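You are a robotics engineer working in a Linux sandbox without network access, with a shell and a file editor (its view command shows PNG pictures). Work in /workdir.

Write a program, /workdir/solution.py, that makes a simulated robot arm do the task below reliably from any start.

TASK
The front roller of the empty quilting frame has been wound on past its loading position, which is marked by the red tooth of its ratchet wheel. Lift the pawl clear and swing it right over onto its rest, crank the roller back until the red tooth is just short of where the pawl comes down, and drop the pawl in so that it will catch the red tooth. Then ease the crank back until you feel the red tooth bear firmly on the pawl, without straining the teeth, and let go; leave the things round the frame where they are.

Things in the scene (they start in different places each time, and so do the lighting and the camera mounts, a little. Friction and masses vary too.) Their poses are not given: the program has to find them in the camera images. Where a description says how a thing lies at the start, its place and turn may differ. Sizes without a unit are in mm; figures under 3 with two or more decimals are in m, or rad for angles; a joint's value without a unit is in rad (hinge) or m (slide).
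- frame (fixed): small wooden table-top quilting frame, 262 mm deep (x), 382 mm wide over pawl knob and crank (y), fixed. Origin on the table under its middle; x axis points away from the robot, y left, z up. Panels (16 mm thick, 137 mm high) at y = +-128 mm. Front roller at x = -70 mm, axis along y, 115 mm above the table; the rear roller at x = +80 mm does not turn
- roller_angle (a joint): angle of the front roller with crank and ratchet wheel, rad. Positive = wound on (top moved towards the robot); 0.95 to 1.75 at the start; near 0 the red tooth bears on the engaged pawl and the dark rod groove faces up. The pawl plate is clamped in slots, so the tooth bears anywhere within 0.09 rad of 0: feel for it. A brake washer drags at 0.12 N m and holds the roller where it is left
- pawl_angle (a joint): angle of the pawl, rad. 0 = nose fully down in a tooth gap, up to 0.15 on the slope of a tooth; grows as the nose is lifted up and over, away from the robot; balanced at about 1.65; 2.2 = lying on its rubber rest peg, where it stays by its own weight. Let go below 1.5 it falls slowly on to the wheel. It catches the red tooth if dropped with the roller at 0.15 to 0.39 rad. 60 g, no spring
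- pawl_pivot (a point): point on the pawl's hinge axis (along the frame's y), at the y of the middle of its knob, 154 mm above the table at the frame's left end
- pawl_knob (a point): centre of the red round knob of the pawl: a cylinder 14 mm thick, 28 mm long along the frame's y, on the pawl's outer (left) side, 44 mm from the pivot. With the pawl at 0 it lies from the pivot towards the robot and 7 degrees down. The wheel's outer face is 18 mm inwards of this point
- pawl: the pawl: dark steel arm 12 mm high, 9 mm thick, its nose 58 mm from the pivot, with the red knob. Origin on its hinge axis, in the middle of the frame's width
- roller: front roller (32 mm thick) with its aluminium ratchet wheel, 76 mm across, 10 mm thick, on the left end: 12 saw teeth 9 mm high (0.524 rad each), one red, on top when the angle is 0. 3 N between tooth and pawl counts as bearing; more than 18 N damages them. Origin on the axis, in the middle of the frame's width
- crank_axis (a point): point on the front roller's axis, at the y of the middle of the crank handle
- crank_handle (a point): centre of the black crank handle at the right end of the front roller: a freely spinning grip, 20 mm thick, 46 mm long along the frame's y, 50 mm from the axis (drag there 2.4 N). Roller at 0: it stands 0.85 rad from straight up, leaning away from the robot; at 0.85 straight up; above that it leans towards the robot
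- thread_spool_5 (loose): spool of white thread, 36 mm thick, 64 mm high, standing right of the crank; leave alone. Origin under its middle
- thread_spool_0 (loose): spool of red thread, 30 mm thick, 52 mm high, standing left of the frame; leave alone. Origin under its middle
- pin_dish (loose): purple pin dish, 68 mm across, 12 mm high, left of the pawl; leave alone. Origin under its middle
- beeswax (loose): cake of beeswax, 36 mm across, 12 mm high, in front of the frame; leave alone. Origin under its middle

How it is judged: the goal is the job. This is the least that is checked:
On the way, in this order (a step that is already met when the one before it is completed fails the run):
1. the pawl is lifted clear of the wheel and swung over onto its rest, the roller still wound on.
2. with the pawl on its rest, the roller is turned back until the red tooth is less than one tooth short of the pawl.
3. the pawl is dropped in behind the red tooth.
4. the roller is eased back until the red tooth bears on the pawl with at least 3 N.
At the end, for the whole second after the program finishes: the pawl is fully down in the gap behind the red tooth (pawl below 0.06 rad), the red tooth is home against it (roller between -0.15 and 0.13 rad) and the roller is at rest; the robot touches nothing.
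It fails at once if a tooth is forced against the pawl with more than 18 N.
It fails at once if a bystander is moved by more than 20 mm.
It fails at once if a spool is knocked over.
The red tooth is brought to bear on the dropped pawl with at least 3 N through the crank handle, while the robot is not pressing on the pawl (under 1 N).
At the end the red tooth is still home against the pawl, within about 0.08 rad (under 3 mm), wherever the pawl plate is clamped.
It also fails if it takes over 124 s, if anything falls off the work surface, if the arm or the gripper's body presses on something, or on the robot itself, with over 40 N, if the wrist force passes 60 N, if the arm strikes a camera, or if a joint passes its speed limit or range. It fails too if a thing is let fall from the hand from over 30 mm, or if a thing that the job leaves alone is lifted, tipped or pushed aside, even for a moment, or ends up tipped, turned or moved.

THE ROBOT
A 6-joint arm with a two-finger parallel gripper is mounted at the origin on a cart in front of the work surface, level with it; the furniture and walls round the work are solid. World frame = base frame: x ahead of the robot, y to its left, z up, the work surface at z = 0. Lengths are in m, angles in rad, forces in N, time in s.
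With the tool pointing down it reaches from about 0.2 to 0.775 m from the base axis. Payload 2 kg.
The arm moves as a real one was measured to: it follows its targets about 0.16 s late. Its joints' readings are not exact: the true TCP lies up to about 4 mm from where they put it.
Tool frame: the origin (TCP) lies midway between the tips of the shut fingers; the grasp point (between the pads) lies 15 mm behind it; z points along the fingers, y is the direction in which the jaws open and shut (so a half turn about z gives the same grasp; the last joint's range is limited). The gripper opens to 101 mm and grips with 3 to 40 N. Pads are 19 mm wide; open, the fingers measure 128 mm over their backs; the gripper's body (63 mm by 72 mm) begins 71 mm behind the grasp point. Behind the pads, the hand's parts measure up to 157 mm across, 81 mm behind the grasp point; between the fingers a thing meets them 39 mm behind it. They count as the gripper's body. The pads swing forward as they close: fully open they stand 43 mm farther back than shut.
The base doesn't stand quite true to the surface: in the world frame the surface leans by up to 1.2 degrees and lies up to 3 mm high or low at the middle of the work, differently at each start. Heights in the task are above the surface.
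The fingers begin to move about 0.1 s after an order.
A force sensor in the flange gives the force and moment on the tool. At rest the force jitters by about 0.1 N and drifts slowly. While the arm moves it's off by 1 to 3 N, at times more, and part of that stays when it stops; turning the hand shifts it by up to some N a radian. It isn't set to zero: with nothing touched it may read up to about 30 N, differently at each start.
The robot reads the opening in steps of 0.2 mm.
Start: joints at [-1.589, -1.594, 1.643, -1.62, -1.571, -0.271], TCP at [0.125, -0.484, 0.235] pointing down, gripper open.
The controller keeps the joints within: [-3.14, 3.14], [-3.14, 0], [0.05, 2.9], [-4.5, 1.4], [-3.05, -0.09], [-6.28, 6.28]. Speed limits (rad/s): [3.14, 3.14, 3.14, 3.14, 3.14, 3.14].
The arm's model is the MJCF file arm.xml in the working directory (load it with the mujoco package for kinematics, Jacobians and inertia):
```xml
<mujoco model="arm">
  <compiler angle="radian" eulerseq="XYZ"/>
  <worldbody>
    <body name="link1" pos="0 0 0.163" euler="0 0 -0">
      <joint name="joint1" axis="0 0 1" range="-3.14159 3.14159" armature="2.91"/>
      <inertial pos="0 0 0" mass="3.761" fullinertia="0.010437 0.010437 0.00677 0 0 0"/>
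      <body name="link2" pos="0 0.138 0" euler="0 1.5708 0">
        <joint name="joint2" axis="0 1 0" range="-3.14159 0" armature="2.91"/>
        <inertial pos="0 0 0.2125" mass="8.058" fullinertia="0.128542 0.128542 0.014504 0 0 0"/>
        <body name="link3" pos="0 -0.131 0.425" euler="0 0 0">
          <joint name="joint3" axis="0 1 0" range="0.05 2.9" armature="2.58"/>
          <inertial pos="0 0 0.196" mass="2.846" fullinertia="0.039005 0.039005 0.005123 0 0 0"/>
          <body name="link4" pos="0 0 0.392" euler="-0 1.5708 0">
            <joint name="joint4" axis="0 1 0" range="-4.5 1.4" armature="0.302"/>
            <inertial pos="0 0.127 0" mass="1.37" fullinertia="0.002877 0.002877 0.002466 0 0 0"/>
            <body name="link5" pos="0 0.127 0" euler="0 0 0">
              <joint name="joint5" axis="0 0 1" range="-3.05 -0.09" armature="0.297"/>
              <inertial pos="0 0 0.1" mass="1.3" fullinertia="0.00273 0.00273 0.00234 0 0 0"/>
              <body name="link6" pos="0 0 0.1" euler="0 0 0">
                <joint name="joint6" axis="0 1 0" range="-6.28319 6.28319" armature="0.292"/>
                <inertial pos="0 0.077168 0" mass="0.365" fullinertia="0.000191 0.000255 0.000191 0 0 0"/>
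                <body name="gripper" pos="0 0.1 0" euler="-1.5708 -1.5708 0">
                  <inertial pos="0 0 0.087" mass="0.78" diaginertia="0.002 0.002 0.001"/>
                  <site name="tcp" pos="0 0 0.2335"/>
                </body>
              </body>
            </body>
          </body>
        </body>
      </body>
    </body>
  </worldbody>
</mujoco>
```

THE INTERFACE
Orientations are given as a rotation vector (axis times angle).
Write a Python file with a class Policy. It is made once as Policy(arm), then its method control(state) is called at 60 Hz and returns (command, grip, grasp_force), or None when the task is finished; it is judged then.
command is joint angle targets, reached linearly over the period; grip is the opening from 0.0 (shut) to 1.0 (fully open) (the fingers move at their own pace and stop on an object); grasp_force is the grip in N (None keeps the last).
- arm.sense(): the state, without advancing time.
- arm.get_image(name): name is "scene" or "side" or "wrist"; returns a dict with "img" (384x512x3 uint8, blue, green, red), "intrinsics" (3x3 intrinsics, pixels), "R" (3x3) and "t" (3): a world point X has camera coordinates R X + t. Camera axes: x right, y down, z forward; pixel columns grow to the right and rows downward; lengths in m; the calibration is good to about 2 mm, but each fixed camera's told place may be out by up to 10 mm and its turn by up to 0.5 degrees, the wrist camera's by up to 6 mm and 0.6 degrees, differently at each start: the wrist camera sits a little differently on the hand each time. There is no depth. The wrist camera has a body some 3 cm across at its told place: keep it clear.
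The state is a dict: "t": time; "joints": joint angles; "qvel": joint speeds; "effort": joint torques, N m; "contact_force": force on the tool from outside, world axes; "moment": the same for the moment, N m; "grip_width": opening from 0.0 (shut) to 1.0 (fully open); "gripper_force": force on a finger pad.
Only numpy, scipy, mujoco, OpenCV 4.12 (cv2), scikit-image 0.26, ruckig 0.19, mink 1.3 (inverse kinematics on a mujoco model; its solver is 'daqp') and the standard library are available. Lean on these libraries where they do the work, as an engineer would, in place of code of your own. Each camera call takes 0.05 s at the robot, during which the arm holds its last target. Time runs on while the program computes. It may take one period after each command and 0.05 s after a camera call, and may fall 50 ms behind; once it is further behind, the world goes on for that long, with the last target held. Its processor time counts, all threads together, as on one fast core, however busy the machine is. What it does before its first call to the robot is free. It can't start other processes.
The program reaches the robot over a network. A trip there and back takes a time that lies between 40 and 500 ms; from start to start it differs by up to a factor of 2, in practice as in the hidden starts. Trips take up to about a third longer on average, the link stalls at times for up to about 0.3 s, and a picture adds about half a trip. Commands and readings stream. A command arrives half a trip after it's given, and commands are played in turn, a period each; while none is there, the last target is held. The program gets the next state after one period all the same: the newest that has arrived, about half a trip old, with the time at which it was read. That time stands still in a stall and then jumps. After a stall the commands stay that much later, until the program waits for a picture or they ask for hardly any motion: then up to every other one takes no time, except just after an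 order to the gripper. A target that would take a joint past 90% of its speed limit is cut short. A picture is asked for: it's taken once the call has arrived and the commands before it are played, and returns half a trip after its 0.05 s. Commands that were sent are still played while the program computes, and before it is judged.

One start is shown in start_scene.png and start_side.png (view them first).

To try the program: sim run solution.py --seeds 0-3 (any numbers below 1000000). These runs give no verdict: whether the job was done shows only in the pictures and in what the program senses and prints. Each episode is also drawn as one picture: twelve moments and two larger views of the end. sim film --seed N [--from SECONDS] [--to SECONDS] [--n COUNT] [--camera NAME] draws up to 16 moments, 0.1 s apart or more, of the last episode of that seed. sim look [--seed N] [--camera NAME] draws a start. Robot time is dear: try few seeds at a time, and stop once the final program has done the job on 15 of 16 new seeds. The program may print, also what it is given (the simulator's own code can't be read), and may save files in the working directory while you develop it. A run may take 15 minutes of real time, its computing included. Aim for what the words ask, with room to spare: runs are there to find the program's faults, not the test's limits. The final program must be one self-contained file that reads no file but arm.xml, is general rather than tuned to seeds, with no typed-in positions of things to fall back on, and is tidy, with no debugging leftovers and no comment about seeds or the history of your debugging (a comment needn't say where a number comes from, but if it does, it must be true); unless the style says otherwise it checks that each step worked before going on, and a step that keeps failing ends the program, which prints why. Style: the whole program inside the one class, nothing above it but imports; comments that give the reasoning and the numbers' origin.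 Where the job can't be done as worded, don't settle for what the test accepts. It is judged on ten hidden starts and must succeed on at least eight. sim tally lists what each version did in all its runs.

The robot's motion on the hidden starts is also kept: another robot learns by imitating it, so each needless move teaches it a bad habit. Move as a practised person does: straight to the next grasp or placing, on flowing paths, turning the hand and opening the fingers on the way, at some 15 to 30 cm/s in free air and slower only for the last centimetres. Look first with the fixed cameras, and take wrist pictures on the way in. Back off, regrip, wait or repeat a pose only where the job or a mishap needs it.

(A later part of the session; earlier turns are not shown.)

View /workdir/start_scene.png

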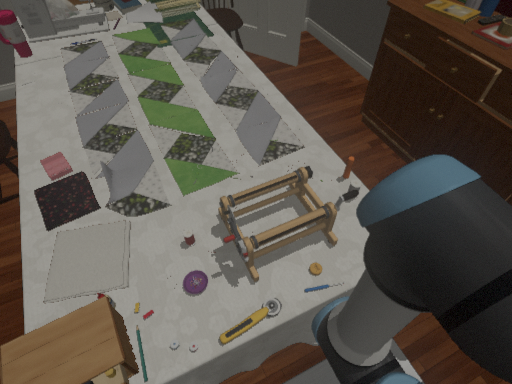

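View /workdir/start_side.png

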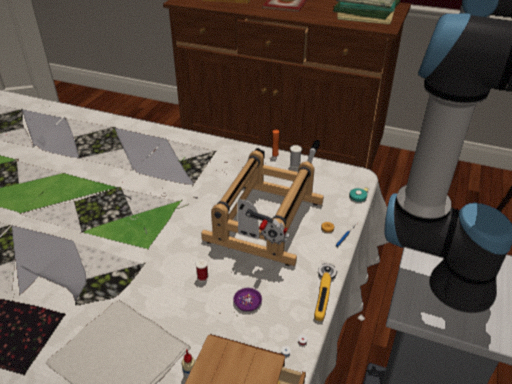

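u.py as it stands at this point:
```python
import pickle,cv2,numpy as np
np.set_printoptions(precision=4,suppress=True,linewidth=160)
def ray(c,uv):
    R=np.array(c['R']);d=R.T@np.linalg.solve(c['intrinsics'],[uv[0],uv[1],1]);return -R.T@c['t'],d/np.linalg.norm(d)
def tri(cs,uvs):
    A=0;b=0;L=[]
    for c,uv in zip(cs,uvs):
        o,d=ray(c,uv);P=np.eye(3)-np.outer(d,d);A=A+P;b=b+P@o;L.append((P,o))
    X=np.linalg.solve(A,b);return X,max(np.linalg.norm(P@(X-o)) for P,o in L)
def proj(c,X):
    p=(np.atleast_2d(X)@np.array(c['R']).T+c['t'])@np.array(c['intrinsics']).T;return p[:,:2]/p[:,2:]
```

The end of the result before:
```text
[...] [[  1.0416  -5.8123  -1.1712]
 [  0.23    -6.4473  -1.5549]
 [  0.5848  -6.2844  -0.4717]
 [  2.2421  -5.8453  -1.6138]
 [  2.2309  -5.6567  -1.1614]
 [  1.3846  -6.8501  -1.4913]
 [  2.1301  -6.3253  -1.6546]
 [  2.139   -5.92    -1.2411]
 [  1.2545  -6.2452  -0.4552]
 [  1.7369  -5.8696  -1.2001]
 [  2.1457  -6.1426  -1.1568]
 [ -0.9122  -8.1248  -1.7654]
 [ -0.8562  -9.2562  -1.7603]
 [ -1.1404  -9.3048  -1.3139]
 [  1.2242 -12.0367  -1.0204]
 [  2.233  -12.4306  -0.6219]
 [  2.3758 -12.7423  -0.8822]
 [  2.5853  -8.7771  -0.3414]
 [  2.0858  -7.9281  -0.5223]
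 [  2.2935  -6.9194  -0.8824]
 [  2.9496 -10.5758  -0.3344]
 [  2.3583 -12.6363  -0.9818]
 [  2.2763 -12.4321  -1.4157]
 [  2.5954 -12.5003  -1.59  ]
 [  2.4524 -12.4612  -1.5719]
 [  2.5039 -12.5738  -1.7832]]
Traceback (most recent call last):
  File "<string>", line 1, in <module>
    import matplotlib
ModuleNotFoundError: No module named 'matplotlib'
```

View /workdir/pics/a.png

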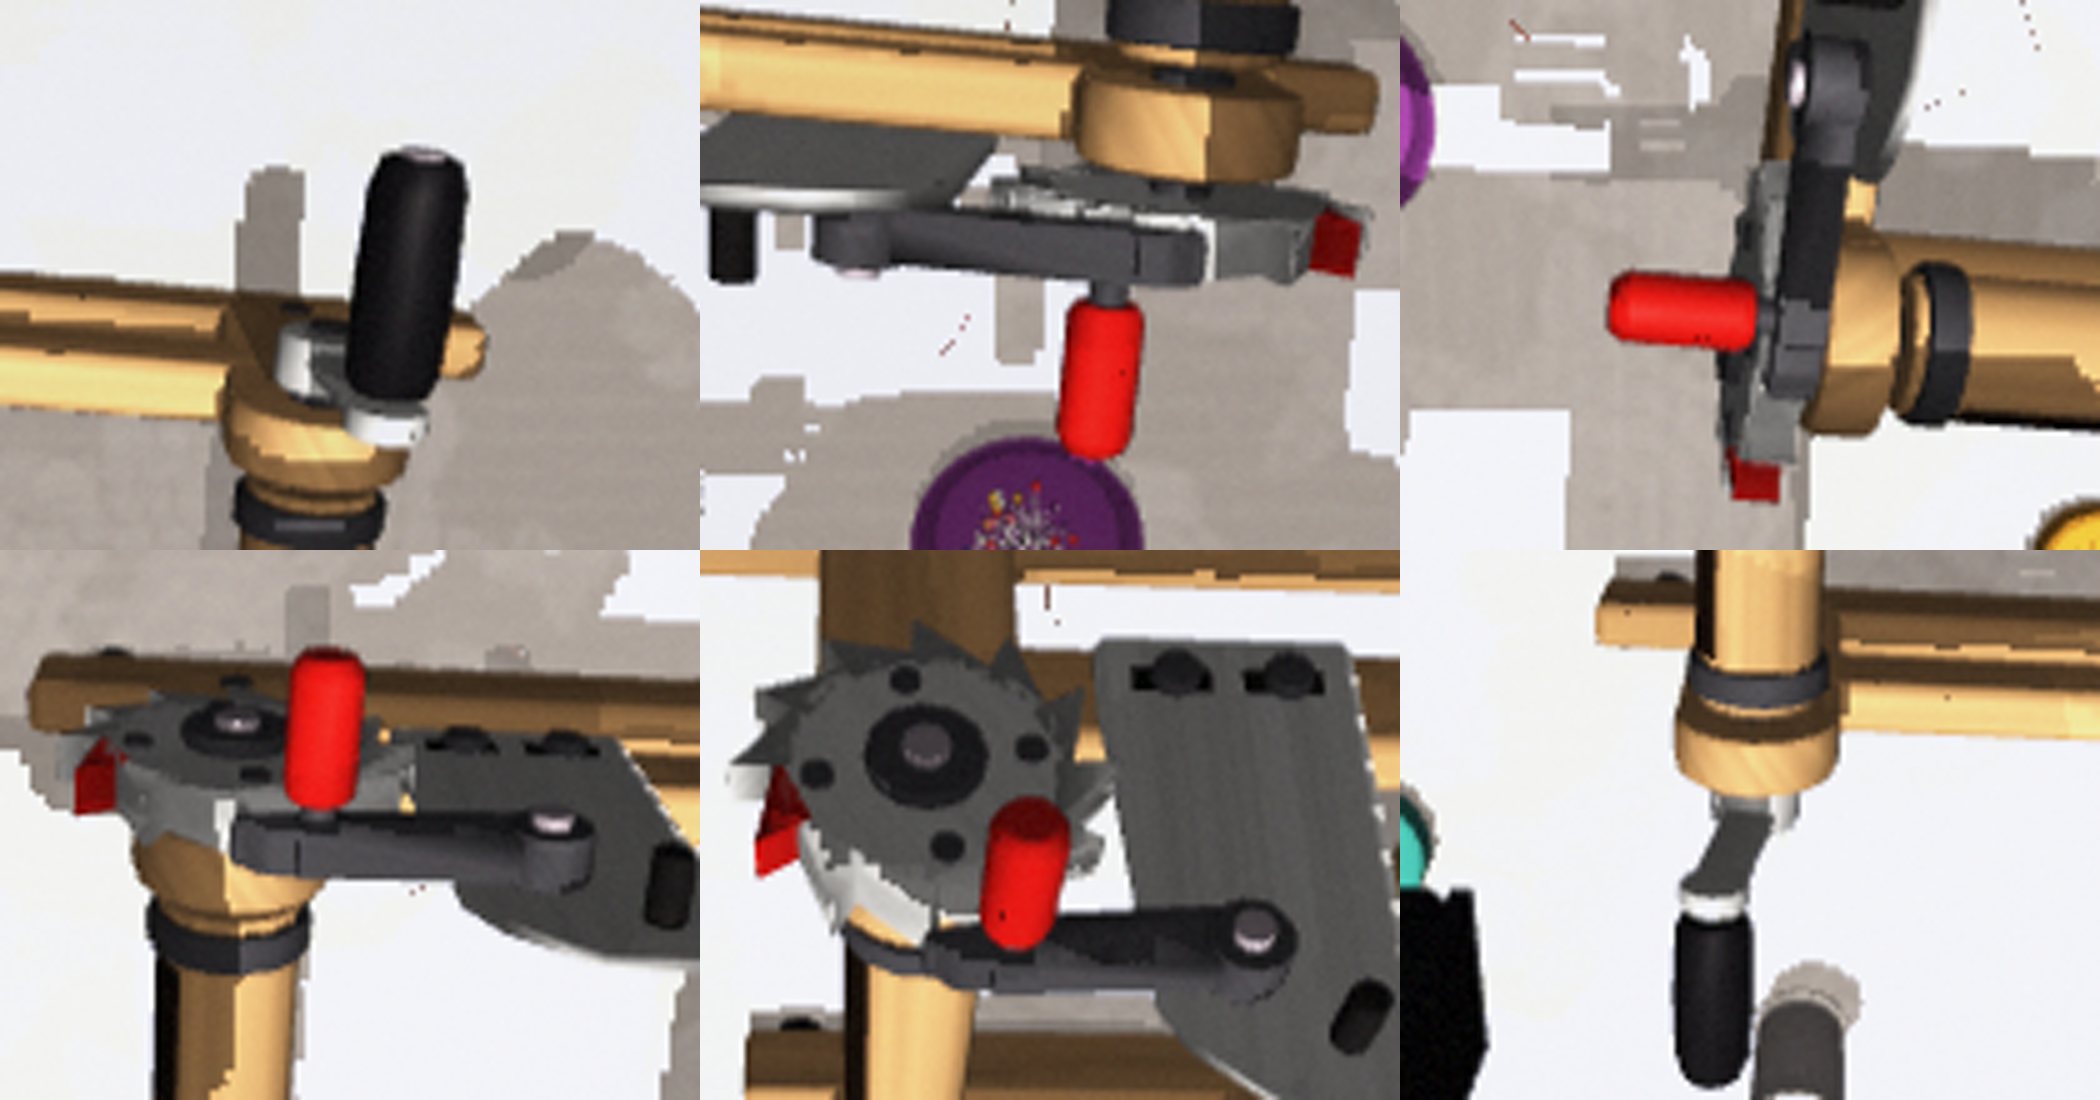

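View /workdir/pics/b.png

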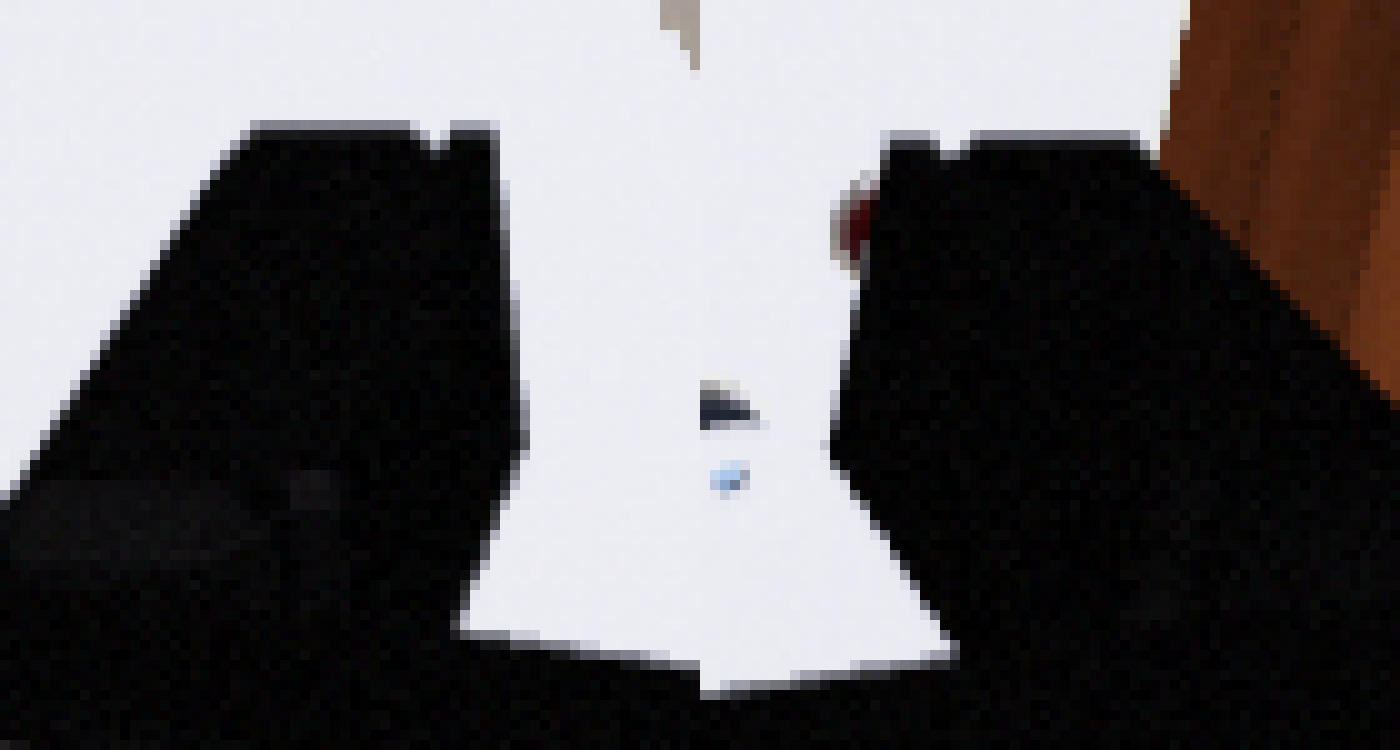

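```bash
cd /workdir; cat > ba.py <<'E'
from u import *
from scipy.optimize import least_squares
from scipy.ndimage import map_coordinates, gaussian_filter1d
from scipy.spatial.transform import Rotation as Rot
o,l=pickle.load(open('d/e1.pkl','rb'))
def maps(img):
    b,g,r=cv2.split(img.astype(np.float32))
    return dict(red=np.clip((r-np.maximum(g,b))/(r+20)*1.2,0,1),wood=np.clip((r-b)/(r+b+20)*2.5,0,1),dark=1-np.clip(np.maximum(np.maximum(r,g),b)/150,0,1))
def lathe(prof):
    a=np.linspace(0,2*np.pi,32,endpoint=False)
    return np.array([(r*np.cos(t),y,r*np.sin(t)) for y,r in prof for t in a])
parts=[('wood',lathe([(-.1,.016),(.1,.016)])),('wood',lathe([(-.1,.016),(.1,.016)])),('red',lathe([(-.014,.005),(-.012,.007),(.012,.007),(.014,.005)])),('dark',lathe([(-.023,.007),(-.016,.0098),(0,.01),(.016,.0098),(.023,.008)]))]
def cen(p):
    return np.array([(-.07,0,.115),(.08,0,.115),(p[6]-.044*np.cos(p[7]-.122),p[9],.154+.044*np.sin(p[7]-.122)),(-.07+.05*np.sin(.85-p[8]),p[10],.115+.05*np.cos(.85-p[8]))])
def pix(p,vi,X):
    c=o[vi];e=p[11+6*min(vi,2):][:6]
    Y=(Rot.from_rotvec(p[3:6]).apply(X)+p[:3])@np.array(c['R']).T+c['t']
    Y=Rot.from_rotvec(e[3:]).apply(Y+e[:3])@np.array(c['intrinsics']).T
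    return Y[:,:2]/Y[:,2:]
M=[maps(c['img']) for c in o]
p0=np.r_[.51,-.0,0,0,0,-.09,-.012,.05,1.2,.172,-.177,np.zeros(18)]
p0[:3]=np.array([.5022,.126,.154])-Rot.from_rotvec(p0[3:6]).apply(cen(p0)[2]);p0[2]=0
sig=np.r_[.05,.05,.01,.015,.015,.2,.02,.1,.5,.02,.02,([.005]*3+[.005]*3)*3]
p=p0.copy();V=[0,1,3,4,5,6,7,9]
for rng in (12,10,8,6,4,3,3,3):
    S=[]
    for vi in V:
        I=[];P=[];N=[];U=[]
        for k,(col,pts) in enumerate(parts):
            uv=pix(p,vi,pts+cen(p)[k]);h=cv2.convexHull(uv.astype(np.float32),returnPoints=False).ravel();h=np.r_[h,h[0]]
            s=np.r_[0,np.cumsum(np.linalg.norm(np.diff(uv[h],axis=0),axis=1))];t=(np.arange(60)+.5)/60*s[-1];j=np.searchsorted(s,t)-1
            f=((t-s[j])/(s[j+1]-s[j]))[:,None];X=pts[h[j]]*(1-f)+pts[h[j+1]]*f
            d=uv[h[j+1]]-uv[h[j]];n=np.c_[d[:,1],-d[:,0]]/np.linalg.norm(d,axis=1)[:,None]
            u=pix(p,vi,X+cen(p)[k]);r=np.arange(-rng-2,rng+2.1,.25)
            q=u[:,None]+r[None,:,None]*n[:,None]
            pr=map_coordinates(M[vi][col],[q[...,1],q[...,0]],order=1,cval=np.nan)
            g=pr[:,:-16]-pr[:,16:];g2=-gaussian_filter1d(pr,3,axis=1,order=1)[:,8:-8];b=np.argmax(np.nan_to_num(g2),1);a=np.arange(60)
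            ok=(g[a,b]>.4)&(b>0)&(b<g.shape[1]-1)&~np.isnan(pr).any(1)
            if k<2: ok&=abs(X[:,1])<.099
            if vi>1: ok&=u[:,1]<(222 if vi!=9 or k<3 else 270)
            I+=[k]*ok.sum();P+=list(X[ok]);N+=list(n[ok]);U+=list((u+r[8:-8][b][:,None]*n)[ok])
        S.append((vi,np.array(I),np.array(P),np.array(N),np.array(U)))
    def res(p,split=False):
        R=[((pix(p,vi,P+cen(p)[I])-U)*N).sum(1) for vi,I,P,N,U in S]
        return R if split else np.r_[np.concatenate(R),(p-p0)/sig]
    p=least_squares(res,p,loss='cauchy',f_scale=rng/4,x_scale=sig).x
print(p[:11],p[11:].reshape(3,6),sep='\n')
T=[]
for (vi,I,P,N,U),r in zip(S,res(p,1)):
    print(vi,[(int((I==k).sum()),round(float(np.median(r[I==k])),2),round(float(np.std(r[I==k])),2)) for k in range(4) if (I==k).any()])
    im=cv2.resize(o[vi]['img'],None,fx=2,fy=2,interpolation=cv2.INTER_CUBIC)
    for k,(col,pts) in enumerate(parts): cv2.polylines(im,[np.int32(cv2.convexHull(np.float32(pix(p,vi,pts+cen(p)[k])*2+.5))*16)],1,(0,255,0),1,cv2.LINE_AA,4)
    for u in U: cv2.circle(im,np.int32(u*2+1),1,(255,0,255),-1)
    T.append(im[:560,200:880])
cv2.imwrite('pics/a.png',np.vstack([np.hstack(T[2:5]),np.hstack(T[5:8])]))
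# fingers
import mujoco
m=mujoco.MjModel.from_xml_path('arm.xml');d=mujoco.MjData(m);d.qpos[:]=l[0]['joints'];mujoco.mj_kinematics(m,d)
R=d.site_xmat[0].reshape(3,3);c=o[2];e=p[-6:]
for e in (e,e*0):
  X=np.array([(x,y,-.043) for y in(-.0505,.0505) for x in(.0095,-.0095)])@R.T+d.site_xpos[0]
  Y=Rot.from_rotvec(e[3:]).apply(X@np.array(c['R']).T+c['t']+e[:3])@np.array(c['intrinsics']).T;print(Y[:,:2]/Y[:,2:])
print('seen',[(135+x/10-.5,210+y/10-.5) for x,y in((497,127),(528,450))],[(365+(x-700)/10-.5,210+y/10-.5) for x,y in((882,132),(829,452))])
pickle.dump(p,open('d/ba.pkl','wb'))
T=[pickle.load(open(f'd/g{k}.pkl','rb'))['wrist']['img'][200:300,130:450] for k in range(6)]
cv2.imwrite('pics/b.png',cv2.resize(np.vstack(T),None,fx=2,fy=2))
E
python ba.py
```

View /workdir/pics/a.png

View /workdir/pics/b.png

```text
[ 0.5438 -0.0473 -0.0016  0.013  -0.0084 -0.0841 -0.0107  0.136   0.9866  0.1703 -0.1747]
[[-0.0023 -0.0037  0.0085  0.0008  0.0004 -0.0014]
 [-0.0342  0.0012 -0.0076  0.0032  0.0289 -0.0167]
 [ 0.0008 -0.0003  0.0007  0.004  -0.001  -0.0011]]
0 [(43, 0.54, 0.19), (47, 0.51, 0.13), (60, 0.25, 0.22), (59, 0.26, 0.76)]
1 [(21, 0.24, 0.85), (34, 0.25, 0.51), (60, -0.0, 0.25), (16, 0.11, 0.62)]
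3 [(10, 0.37, 0.61), (6, 0.28, 0.0), (54, 0.25, 0.76)]
4 [(40, 0.38, 0.82), (19, 0.0, 0.17), (60, 0.25, 0.71)]
5 [(12, 0.26, 0.24), (6, -0.14, 0.19), (60, 0.13, 0.5)]
6 [(23, -0.02, 0.46), (17, 0.22, 0.42), (60, 0.02, 0.32)]
7 [(2, 0.12, 0.11), (60, 0.01, 0.2)]
9 [(35, 0.24, 0.19), (26, 0.01, 0.47), (47, 0.26, 0.29)]
[[184.7158 226.2657]
 [188.0495 257.5755]
 [384.0458 226.118 ]
 [378.1401 257.4164]]
[[183.1347 228.0897]
 [186.5041 259.5416]
 [383.4986 228.1881]
 [377.6193 259.6381]]
seen [(184.2, 222.2), (187.3, 254.5)] [(382.7, 222.7), (377.4, 254.7)]
```

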